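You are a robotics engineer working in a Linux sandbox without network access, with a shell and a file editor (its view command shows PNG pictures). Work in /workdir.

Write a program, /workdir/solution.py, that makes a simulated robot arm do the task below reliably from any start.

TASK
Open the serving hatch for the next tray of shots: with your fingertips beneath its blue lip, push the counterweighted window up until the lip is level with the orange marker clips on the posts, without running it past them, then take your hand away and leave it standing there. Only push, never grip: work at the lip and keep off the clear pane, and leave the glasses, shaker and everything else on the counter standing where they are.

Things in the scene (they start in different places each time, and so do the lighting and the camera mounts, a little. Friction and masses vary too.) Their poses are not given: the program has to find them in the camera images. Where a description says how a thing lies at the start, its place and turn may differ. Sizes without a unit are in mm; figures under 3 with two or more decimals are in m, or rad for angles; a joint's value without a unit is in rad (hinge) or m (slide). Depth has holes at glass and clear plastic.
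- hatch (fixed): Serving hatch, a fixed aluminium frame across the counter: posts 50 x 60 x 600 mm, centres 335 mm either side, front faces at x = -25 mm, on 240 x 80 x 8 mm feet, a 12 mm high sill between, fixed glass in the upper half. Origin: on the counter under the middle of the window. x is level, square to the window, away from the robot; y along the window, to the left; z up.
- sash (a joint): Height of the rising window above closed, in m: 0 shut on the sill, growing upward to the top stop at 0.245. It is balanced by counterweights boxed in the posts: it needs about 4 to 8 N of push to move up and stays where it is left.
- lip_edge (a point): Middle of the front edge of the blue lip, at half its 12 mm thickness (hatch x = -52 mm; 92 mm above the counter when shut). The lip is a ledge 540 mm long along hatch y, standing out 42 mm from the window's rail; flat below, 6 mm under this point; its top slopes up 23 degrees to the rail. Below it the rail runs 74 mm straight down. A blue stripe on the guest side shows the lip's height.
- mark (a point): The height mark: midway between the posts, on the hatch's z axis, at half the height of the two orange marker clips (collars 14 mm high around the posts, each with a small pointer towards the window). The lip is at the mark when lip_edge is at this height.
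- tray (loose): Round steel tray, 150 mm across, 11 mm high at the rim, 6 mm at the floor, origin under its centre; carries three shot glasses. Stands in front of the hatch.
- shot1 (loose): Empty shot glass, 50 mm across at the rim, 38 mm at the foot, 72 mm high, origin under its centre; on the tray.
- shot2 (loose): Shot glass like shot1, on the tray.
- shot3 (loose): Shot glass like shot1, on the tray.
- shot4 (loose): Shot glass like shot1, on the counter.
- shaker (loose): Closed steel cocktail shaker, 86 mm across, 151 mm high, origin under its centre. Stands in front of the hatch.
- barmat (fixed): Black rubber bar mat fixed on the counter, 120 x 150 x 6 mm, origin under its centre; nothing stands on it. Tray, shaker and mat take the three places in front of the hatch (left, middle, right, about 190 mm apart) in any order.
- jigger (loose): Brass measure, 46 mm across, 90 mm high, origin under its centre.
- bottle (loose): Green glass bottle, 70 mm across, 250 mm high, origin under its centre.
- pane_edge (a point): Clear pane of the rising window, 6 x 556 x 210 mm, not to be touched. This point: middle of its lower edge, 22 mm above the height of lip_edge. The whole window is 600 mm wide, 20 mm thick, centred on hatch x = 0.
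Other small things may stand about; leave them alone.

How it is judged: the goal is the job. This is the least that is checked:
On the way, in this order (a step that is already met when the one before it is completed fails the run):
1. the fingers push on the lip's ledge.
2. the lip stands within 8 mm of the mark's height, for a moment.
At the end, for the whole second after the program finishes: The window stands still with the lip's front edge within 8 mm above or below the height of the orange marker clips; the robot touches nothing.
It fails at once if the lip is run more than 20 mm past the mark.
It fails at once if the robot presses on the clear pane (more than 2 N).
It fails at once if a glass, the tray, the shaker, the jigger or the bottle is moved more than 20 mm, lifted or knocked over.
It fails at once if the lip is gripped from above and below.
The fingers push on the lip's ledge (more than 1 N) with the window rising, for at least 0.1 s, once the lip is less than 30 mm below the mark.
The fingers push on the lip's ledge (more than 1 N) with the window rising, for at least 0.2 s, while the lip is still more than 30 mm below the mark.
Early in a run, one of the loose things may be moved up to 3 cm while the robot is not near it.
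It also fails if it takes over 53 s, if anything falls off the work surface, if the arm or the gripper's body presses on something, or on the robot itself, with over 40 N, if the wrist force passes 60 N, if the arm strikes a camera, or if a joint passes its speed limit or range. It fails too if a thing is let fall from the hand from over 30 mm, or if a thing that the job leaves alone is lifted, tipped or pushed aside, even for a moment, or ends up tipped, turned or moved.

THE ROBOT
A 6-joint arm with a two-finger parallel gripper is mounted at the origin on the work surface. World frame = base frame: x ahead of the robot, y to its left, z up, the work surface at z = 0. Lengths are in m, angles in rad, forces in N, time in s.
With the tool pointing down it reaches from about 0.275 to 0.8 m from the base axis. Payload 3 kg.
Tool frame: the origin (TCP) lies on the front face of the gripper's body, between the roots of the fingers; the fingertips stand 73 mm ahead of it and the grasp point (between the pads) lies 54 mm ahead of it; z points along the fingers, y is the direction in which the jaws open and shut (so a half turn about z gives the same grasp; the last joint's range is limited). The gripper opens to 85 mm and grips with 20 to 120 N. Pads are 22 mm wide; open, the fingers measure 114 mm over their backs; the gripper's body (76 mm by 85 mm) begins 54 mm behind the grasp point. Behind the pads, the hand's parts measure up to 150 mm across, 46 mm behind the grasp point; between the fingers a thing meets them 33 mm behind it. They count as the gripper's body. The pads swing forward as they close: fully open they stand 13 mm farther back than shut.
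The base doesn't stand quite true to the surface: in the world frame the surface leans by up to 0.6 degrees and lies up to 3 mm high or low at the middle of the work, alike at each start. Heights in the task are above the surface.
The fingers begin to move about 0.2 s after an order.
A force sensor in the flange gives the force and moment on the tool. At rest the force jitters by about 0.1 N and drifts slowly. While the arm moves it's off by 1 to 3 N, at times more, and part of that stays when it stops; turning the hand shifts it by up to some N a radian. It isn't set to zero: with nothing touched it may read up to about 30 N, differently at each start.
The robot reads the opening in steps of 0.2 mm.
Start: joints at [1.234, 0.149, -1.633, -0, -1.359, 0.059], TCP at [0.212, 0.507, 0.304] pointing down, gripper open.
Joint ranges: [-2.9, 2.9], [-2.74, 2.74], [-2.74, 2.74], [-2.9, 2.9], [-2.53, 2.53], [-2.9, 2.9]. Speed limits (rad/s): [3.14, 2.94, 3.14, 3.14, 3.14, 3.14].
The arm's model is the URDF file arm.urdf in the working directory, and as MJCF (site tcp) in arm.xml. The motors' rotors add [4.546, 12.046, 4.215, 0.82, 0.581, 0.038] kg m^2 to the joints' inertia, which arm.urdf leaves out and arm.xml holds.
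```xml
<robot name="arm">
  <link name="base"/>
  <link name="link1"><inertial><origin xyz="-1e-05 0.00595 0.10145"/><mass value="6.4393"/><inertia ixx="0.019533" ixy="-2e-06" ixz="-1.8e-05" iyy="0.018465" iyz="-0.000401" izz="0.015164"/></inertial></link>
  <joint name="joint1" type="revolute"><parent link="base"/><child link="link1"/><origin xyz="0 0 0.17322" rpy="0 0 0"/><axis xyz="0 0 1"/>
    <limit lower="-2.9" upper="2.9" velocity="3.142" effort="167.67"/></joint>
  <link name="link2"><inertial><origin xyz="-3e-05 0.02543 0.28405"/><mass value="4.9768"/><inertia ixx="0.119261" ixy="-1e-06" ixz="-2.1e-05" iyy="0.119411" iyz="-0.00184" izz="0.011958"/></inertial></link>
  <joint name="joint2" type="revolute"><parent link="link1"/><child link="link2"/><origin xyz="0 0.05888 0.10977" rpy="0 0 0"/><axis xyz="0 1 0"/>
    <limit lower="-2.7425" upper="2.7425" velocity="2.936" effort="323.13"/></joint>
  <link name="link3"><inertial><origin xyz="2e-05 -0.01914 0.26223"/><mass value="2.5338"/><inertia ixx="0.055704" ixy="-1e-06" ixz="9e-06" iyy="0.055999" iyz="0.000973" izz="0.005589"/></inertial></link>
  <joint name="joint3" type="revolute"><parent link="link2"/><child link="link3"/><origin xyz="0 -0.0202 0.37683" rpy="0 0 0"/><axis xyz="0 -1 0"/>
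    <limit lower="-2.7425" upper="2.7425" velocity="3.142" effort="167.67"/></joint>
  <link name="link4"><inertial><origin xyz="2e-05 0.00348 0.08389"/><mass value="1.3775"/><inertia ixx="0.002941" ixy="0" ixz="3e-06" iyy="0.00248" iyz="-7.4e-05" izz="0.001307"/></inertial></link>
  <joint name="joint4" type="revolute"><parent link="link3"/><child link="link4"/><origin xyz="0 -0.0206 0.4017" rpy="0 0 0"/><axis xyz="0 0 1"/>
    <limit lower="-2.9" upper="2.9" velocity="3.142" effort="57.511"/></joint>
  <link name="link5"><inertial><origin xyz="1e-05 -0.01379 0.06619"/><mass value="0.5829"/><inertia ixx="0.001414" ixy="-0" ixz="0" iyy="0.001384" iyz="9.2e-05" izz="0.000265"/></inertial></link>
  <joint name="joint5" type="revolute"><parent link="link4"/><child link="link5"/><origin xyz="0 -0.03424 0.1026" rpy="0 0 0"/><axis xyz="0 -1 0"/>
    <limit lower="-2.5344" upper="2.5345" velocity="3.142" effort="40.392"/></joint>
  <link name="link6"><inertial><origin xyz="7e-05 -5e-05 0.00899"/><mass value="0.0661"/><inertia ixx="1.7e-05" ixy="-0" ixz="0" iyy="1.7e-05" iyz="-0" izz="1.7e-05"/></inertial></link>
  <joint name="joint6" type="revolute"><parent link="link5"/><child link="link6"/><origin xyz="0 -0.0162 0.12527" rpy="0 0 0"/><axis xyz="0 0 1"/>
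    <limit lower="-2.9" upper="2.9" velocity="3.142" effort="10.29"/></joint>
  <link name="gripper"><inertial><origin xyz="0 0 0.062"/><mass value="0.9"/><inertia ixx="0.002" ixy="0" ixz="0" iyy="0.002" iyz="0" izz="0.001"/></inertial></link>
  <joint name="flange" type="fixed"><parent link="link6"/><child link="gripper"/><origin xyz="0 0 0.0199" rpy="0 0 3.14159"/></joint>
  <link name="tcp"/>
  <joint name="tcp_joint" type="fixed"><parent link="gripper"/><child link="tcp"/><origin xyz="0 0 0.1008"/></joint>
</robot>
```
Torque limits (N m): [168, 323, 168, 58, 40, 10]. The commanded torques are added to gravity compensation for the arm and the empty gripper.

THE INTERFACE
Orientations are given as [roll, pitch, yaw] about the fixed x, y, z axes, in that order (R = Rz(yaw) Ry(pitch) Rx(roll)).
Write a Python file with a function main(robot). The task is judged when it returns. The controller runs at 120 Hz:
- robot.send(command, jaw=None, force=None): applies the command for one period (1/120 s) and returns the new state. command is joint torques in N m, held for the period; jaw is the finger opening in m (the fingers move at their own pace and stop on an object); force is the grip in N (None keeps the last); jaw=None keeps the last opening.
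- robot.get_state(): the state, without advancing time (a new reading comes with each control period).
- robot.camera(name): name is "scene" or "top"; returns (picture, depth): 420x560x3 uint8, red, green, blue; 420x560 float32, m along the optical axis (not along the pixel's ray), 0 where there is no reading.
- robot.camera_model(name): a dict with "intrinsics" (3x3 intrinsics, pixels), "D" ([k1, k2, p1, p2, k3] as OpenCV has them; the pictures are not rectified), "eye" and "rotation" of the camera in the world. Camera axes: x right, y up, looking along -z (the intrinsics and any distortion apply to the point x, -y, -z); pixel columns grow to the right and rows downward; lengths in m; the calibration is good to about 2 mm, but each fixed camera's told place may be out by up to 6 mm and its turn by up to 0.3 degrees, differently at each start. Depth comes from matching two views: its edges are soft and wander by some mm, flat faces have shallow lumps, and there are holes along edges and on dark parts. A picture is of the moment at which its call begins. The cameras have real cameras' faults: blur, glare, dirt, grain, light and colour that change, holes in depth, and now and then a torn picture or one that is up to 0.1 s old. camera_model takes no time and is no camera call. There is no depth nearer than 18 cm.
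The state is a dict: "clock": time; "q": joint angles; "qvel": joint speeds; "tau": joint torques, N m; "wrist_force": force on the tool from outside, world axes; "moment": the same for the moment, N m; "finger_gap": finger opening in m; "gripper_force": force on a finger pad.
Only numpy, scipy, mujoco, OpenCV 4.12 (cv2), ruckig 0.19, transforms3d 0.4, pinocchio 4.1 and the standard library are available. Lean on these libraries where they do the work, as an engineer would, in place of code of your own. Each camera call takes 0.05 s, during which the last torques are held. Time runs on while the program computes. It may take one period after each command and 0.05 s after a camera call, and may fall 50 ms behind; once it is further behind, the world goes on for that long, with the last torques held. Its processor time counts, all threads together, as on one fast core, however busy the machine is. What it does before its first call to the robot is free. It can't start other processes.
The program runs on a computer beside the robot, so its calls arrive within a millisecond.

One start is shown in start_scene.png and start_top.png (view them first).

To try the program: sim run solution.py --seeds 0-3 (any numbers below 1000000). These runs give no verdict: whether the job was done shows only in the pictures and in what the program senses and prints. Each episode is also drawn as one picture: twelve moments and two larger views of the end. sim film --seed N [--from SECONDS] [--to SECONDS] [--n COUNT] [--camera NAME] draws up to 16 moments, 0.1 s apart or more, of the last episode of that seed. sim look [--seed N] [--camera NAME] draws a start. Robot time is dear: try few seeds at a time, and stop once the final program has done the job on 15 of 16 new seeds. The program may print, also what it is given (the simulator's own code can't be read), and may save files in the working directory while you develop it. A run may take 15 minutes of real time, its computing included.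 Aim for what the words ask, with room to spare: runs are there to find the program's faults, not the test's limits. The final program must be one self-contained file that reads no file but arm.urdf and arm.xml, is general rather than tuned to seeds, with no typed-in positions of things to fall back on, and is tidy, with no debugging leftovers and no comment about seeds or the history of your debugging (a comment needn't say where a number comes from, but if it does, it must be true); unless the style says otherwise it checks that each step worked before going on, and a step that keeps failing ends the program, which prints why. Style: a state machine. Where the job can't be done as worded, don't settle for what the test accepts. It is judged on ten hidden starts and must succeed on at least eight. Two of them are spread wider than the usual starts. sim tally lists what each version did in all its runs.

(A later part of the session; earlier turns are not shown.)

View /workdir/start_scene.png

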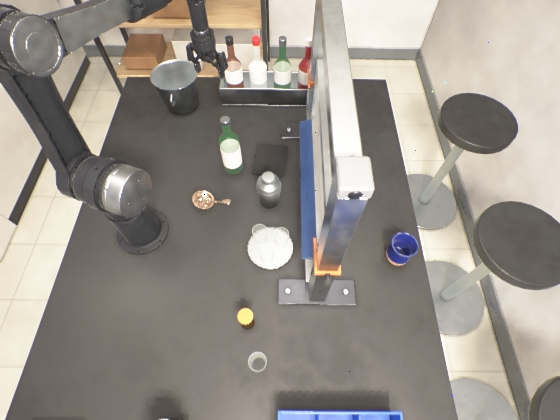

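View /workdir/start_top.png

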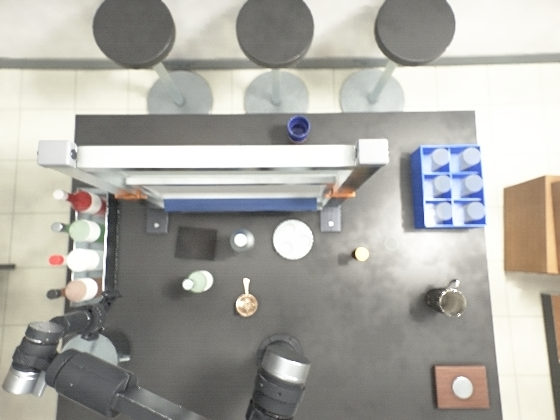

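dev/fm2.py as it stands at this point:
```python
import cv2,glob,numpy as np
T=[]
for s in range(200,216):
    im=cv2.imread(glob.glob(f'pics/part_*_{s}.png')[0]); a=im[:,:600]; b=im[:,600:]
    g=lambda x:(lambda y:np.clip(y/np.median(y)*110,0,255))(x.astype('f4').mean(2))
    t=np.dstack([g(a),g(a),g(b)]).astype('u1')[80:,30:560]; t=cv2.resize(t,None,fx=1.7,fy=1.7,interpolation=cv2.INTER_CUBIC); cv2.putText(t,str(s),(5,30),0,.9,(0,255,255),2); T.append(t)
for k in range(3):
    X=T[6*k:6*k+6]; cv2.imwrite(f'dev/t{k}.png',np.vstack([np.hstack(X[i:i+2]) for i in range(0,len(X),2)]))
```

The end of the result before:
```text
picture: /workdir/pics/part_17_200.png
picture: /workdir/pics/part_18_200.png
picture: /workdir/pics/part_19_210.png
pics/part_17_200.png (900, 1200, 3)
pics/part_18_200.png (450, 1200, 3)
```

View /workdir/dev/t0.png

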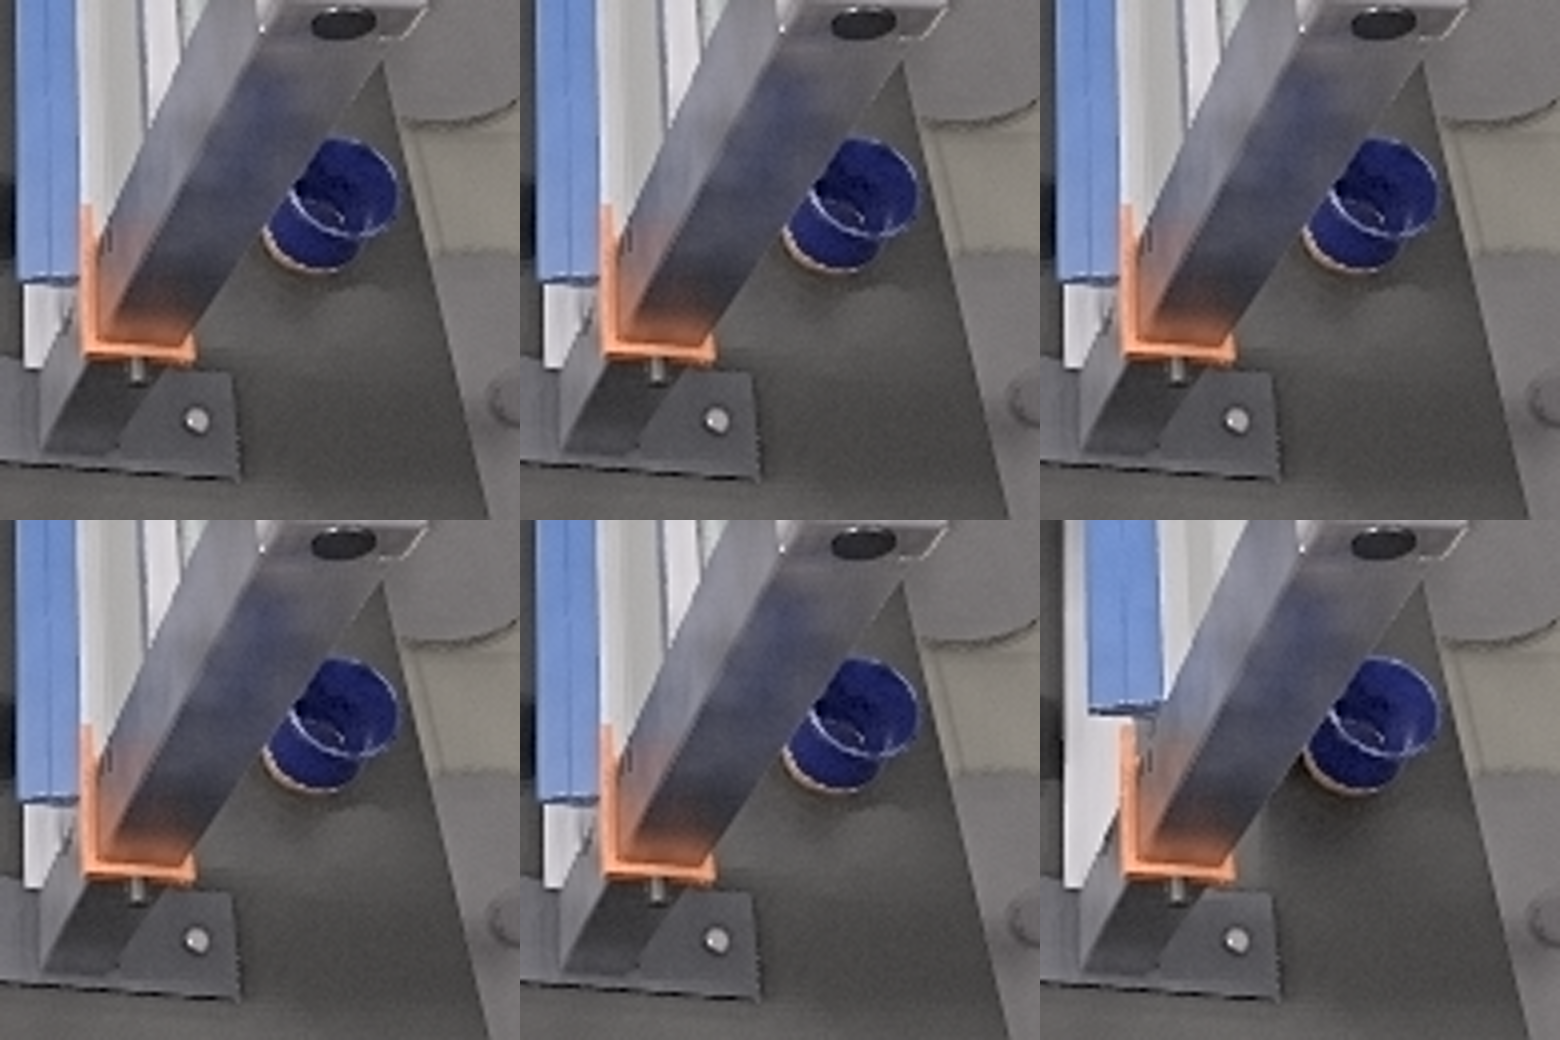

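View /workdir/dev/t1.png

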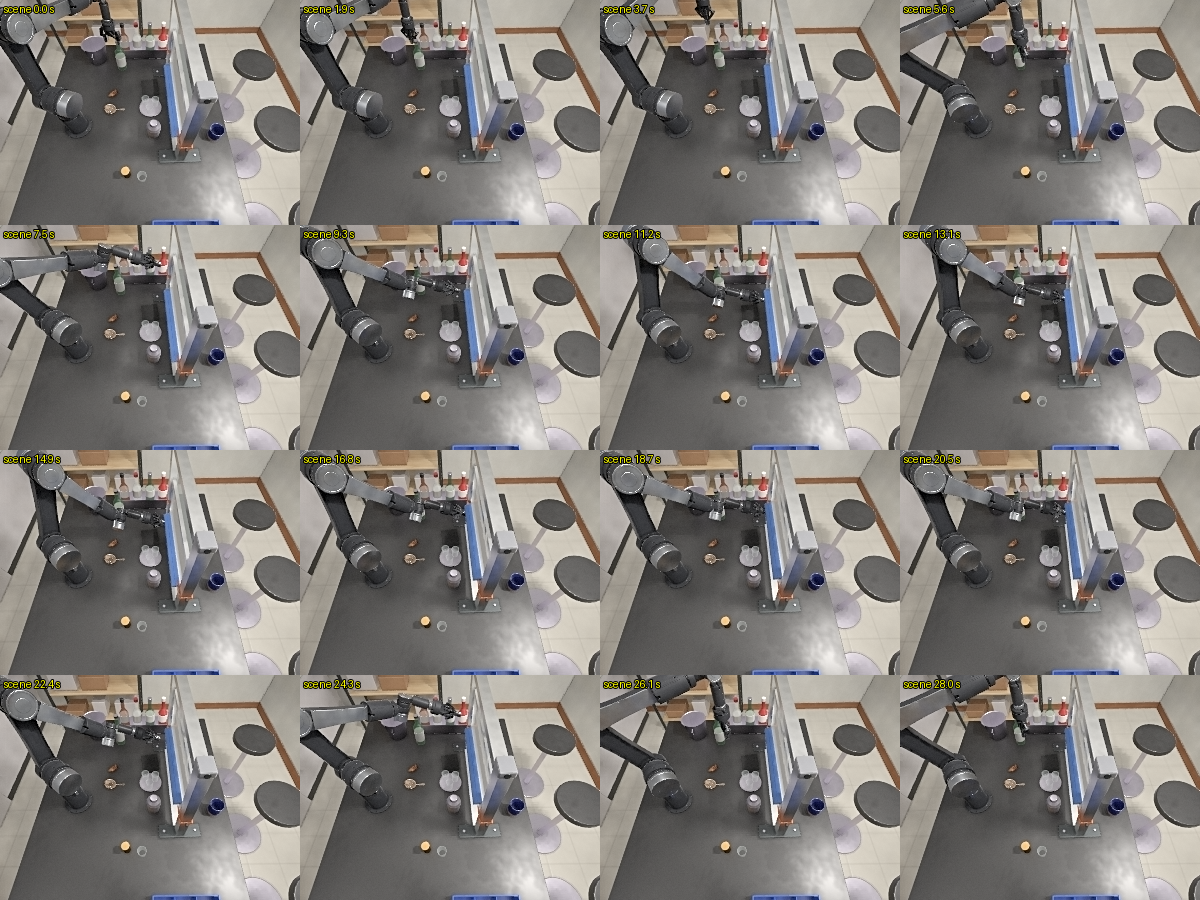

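```bash
cd /workdir; for s in $(seq 200 215); do sim film --seed $s --from 0 --to 60 --n 2 --camera scene >/dev/null; done; cat > dev/fm3.py <<'E'
import cv2,glob,os,numpy as np
T=[]
for s in range(200,216):
    im=cv2.imread(max(glob.glob(f'pics/part_*_{s}.png'),key=os.path.getmtime)); a=im[:,:600]; b=im[:,600:]
    def g(x):
        y=np.log(x.astype('f4').mean(2)+15); return np.clip(128+500*(cv2.GaussianBlur(y,(0,0),.6)-cv2.GaussianBlur(y,(0,0),2.5)),0,255)
    t=np.dstack([g(a),g(a),g(b)]).astype('u1')[90:420,190:370]; t=cv2.resize(t,None,fx=2.7,fy=2.7,interpolation=cv2.INTER_CUBIC); cv2.putText(t,str(s),(5,30),0,.9,(0,255,255),2); T.append(t)
for k in range(2):
    X=T[8*k:8*k+8]; cv2.imwrite(f'dev/t{k}.png',np.vstack([np.hstack(X[i:i+4]) for i in (0,4)]))
E
python3 dev/fm3.py
```

View /workdir/dev/t0.png

View /workdir/dev/t1.png

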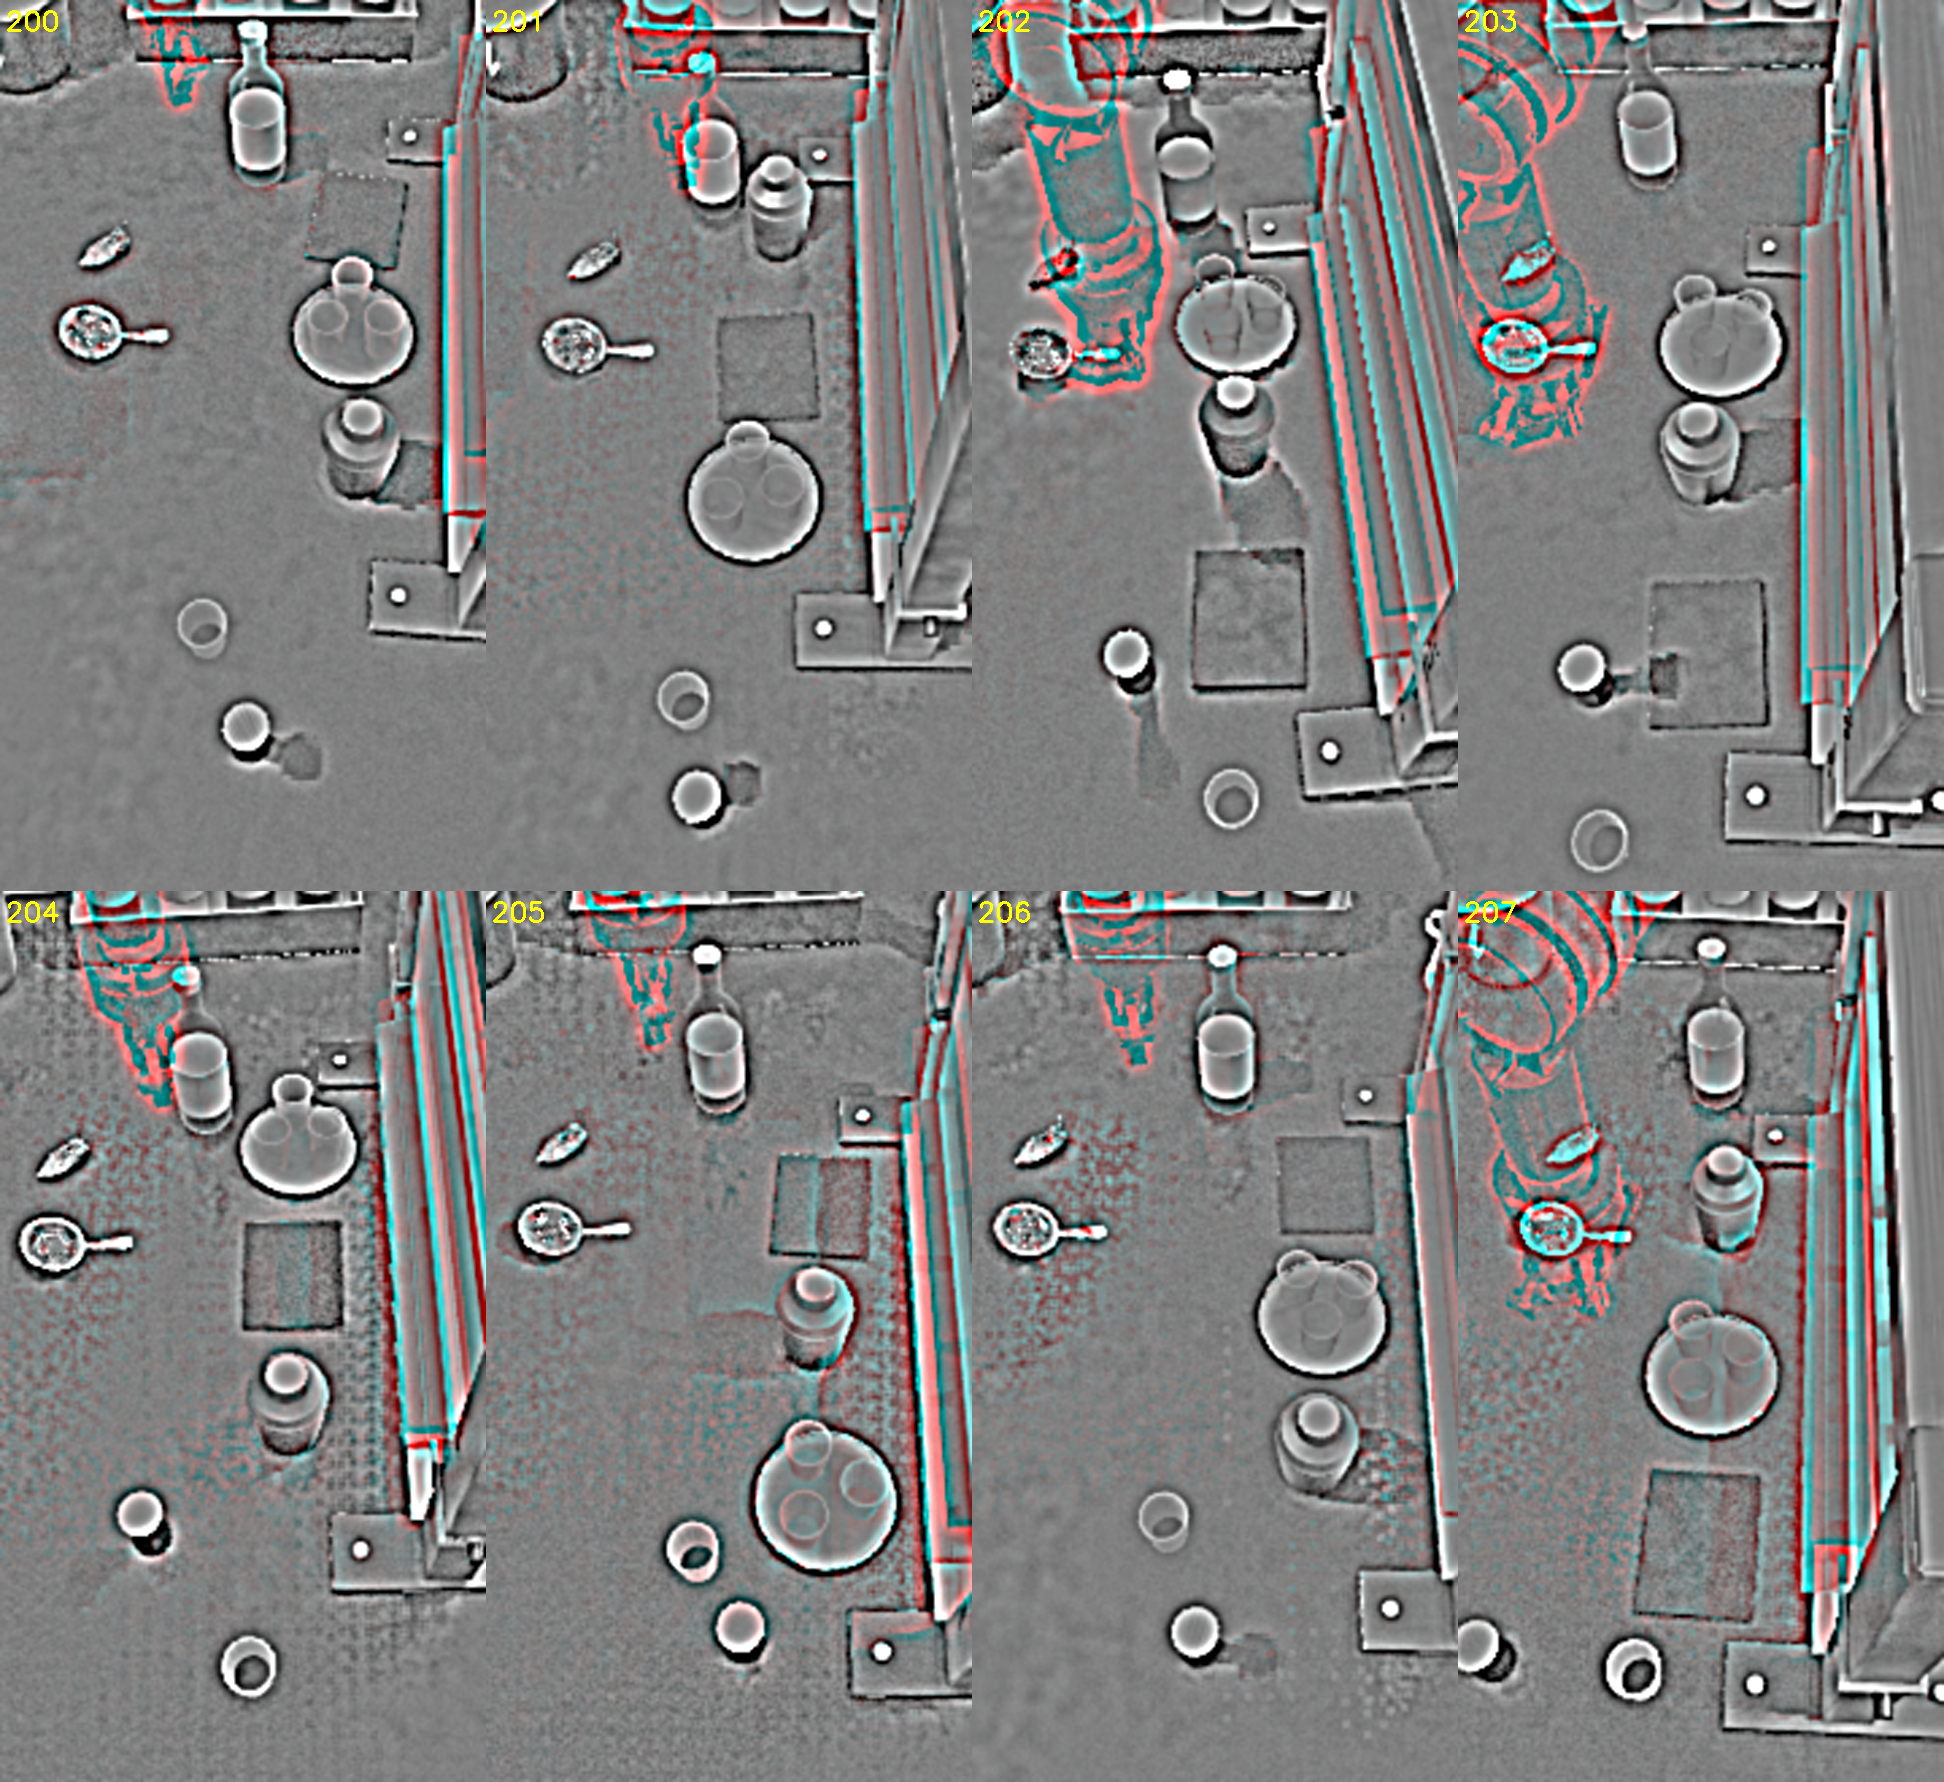

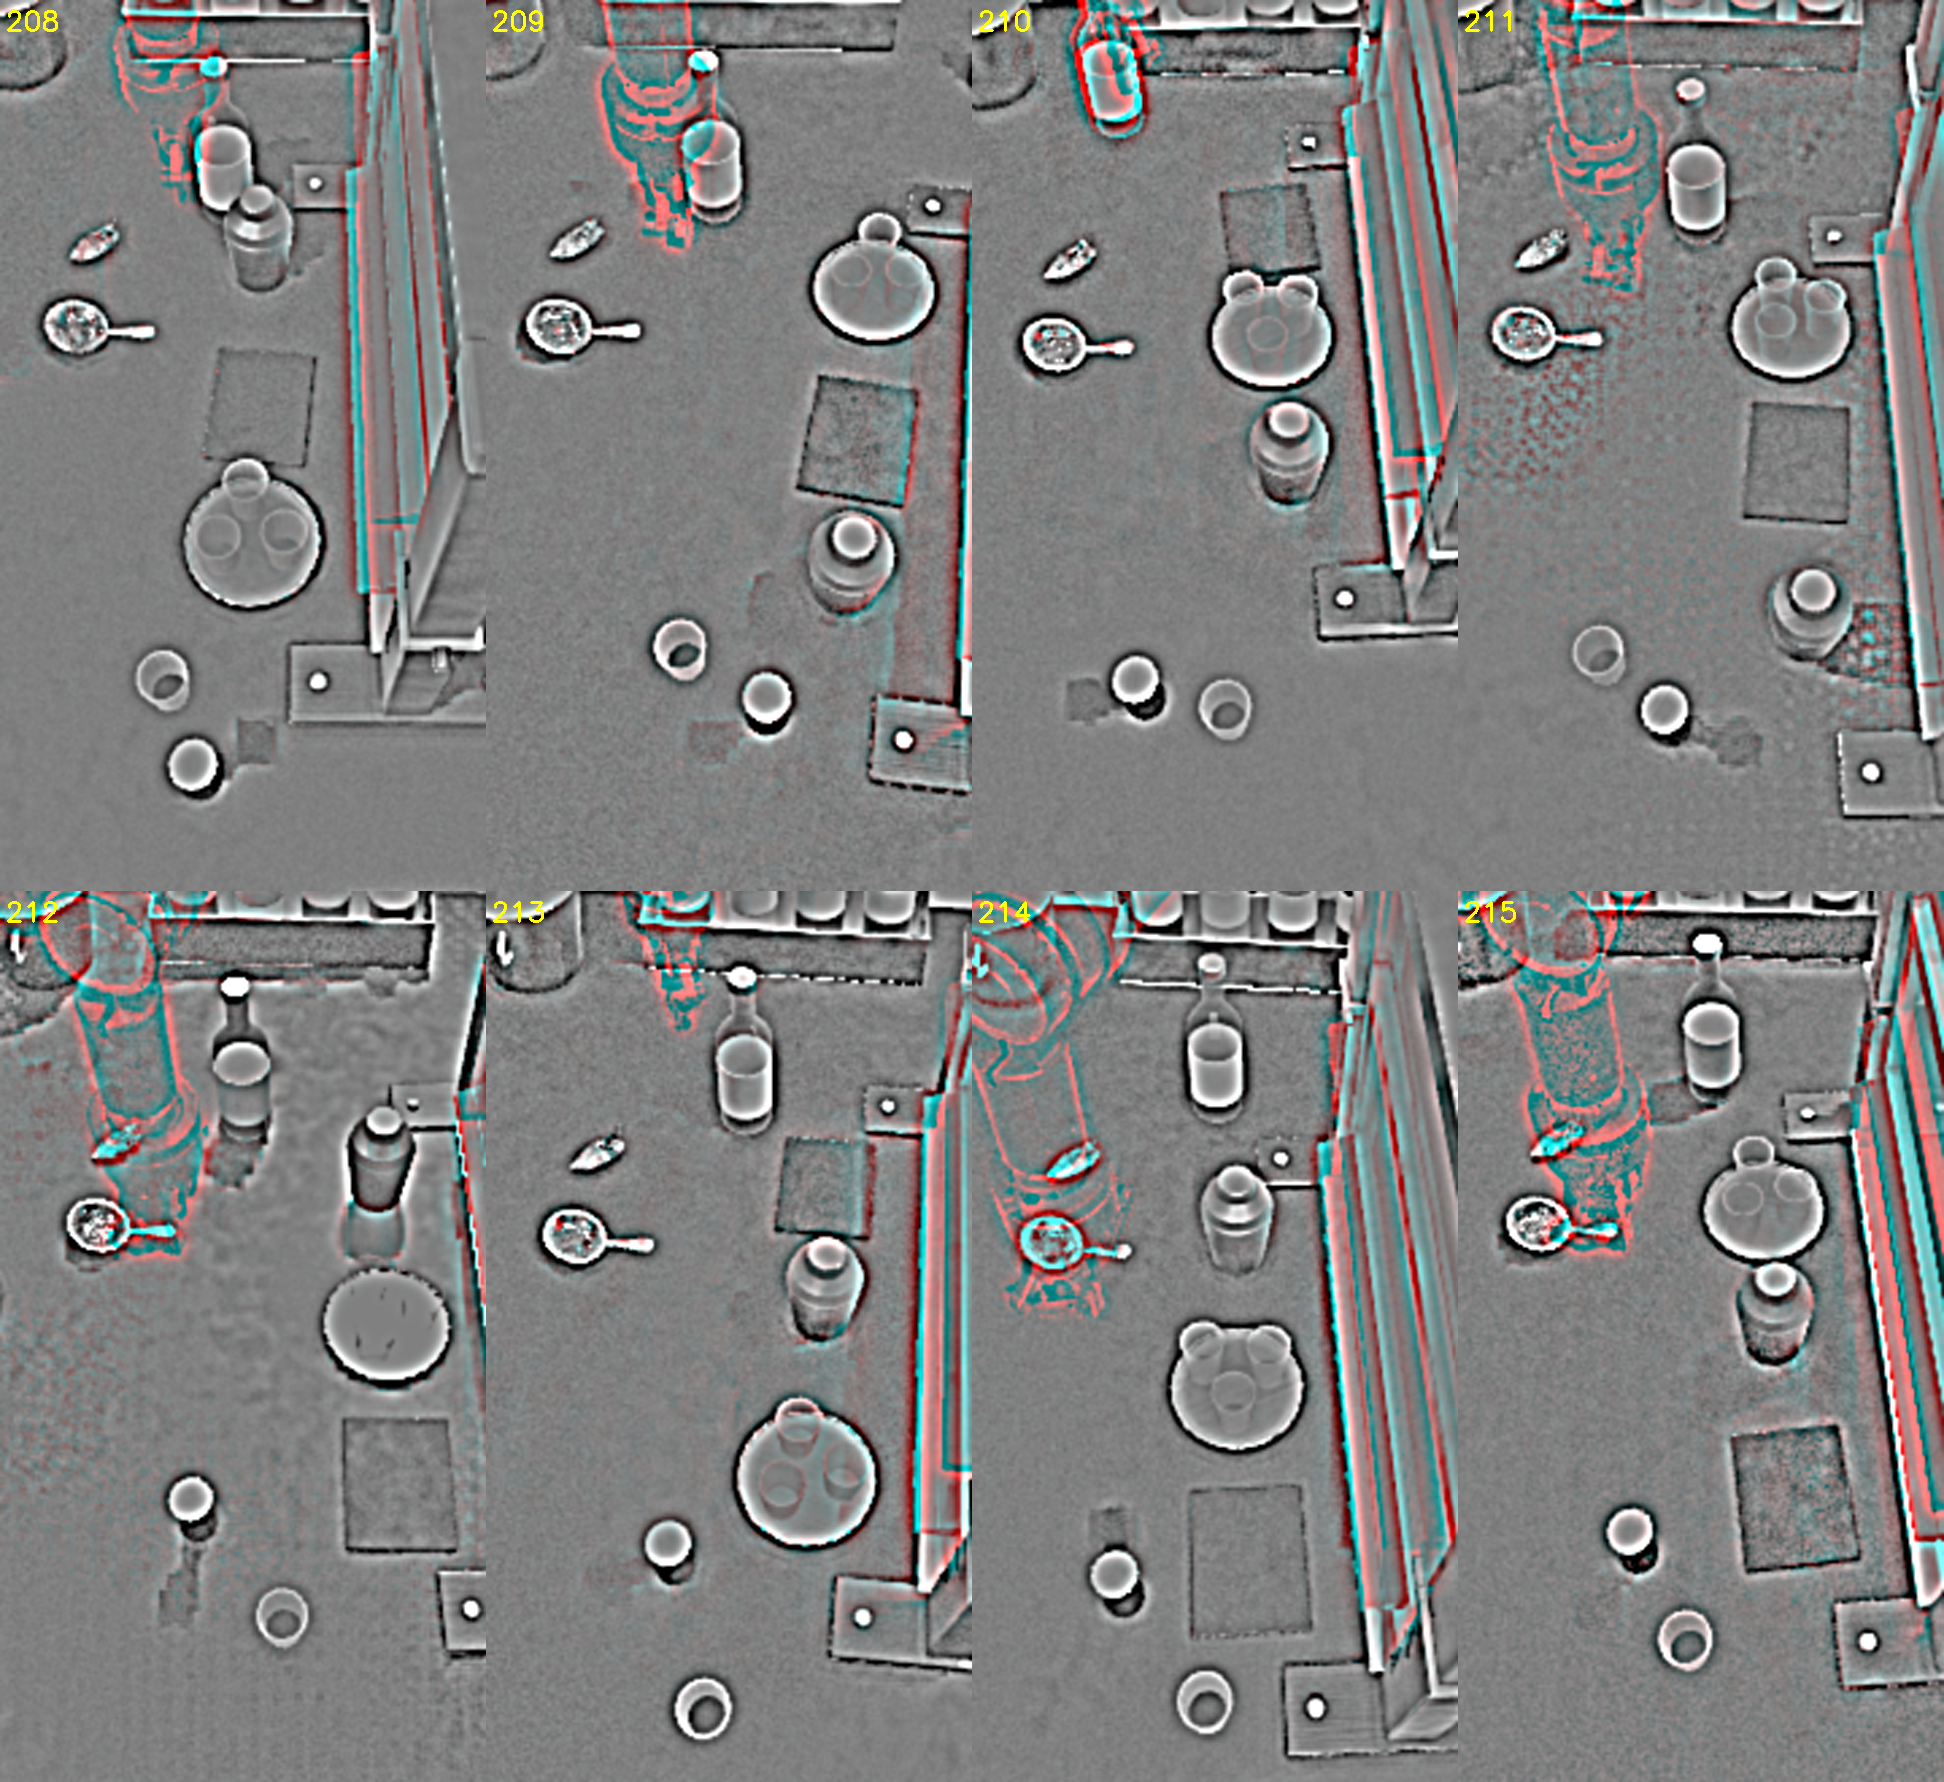

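```bash
cd /workdir; for r in "0 0.6" "0.9 1.8" "2.2 4" "4.5 7" ; do set -- $r; sim film --seed 210 --from $1 --to $2 --n 4 --camera scene; done; sim film --seed 210 --from 8 --to 26 --n 4 --camera scene; python3 - <<'E'
import cv2,glob,os,numpy as np
fs=sorted(glob.glob('pics/part_*_210.png'),key=os.path.getmtime)[-5:]; T=[]
for f in fs:
    im=cv2.imread(f)
    for r in range(2):
        for c in range(2):
            F=im[r*450:r*450+450,c*600:c*600+600]; t=cv2.resize(F[40:150,200:280],None,fx=4,fy=4,interpolation=cv2.INTER_CUBIC); t[:18,:120]=F[:18,:120]; cv2.line(t,(130,20),(130,440),(0,255,255),1); T.append(t)
cv2.imwrite('dev/t0.png',np.vstack([np.hstack(T[i:i+5]) for i in range(0,20,5)]))
E
```

View /workdir/dev/t0.png

```text
picture: /workdir/pics/part_36_210.png
picture: /workdir/pics/part_37_210.png
picture: /workdir/pics/part_38_210.png
picture: /workdir/pics/part_39_210.png
picture: /workdir/pics/part_40_210.png
```

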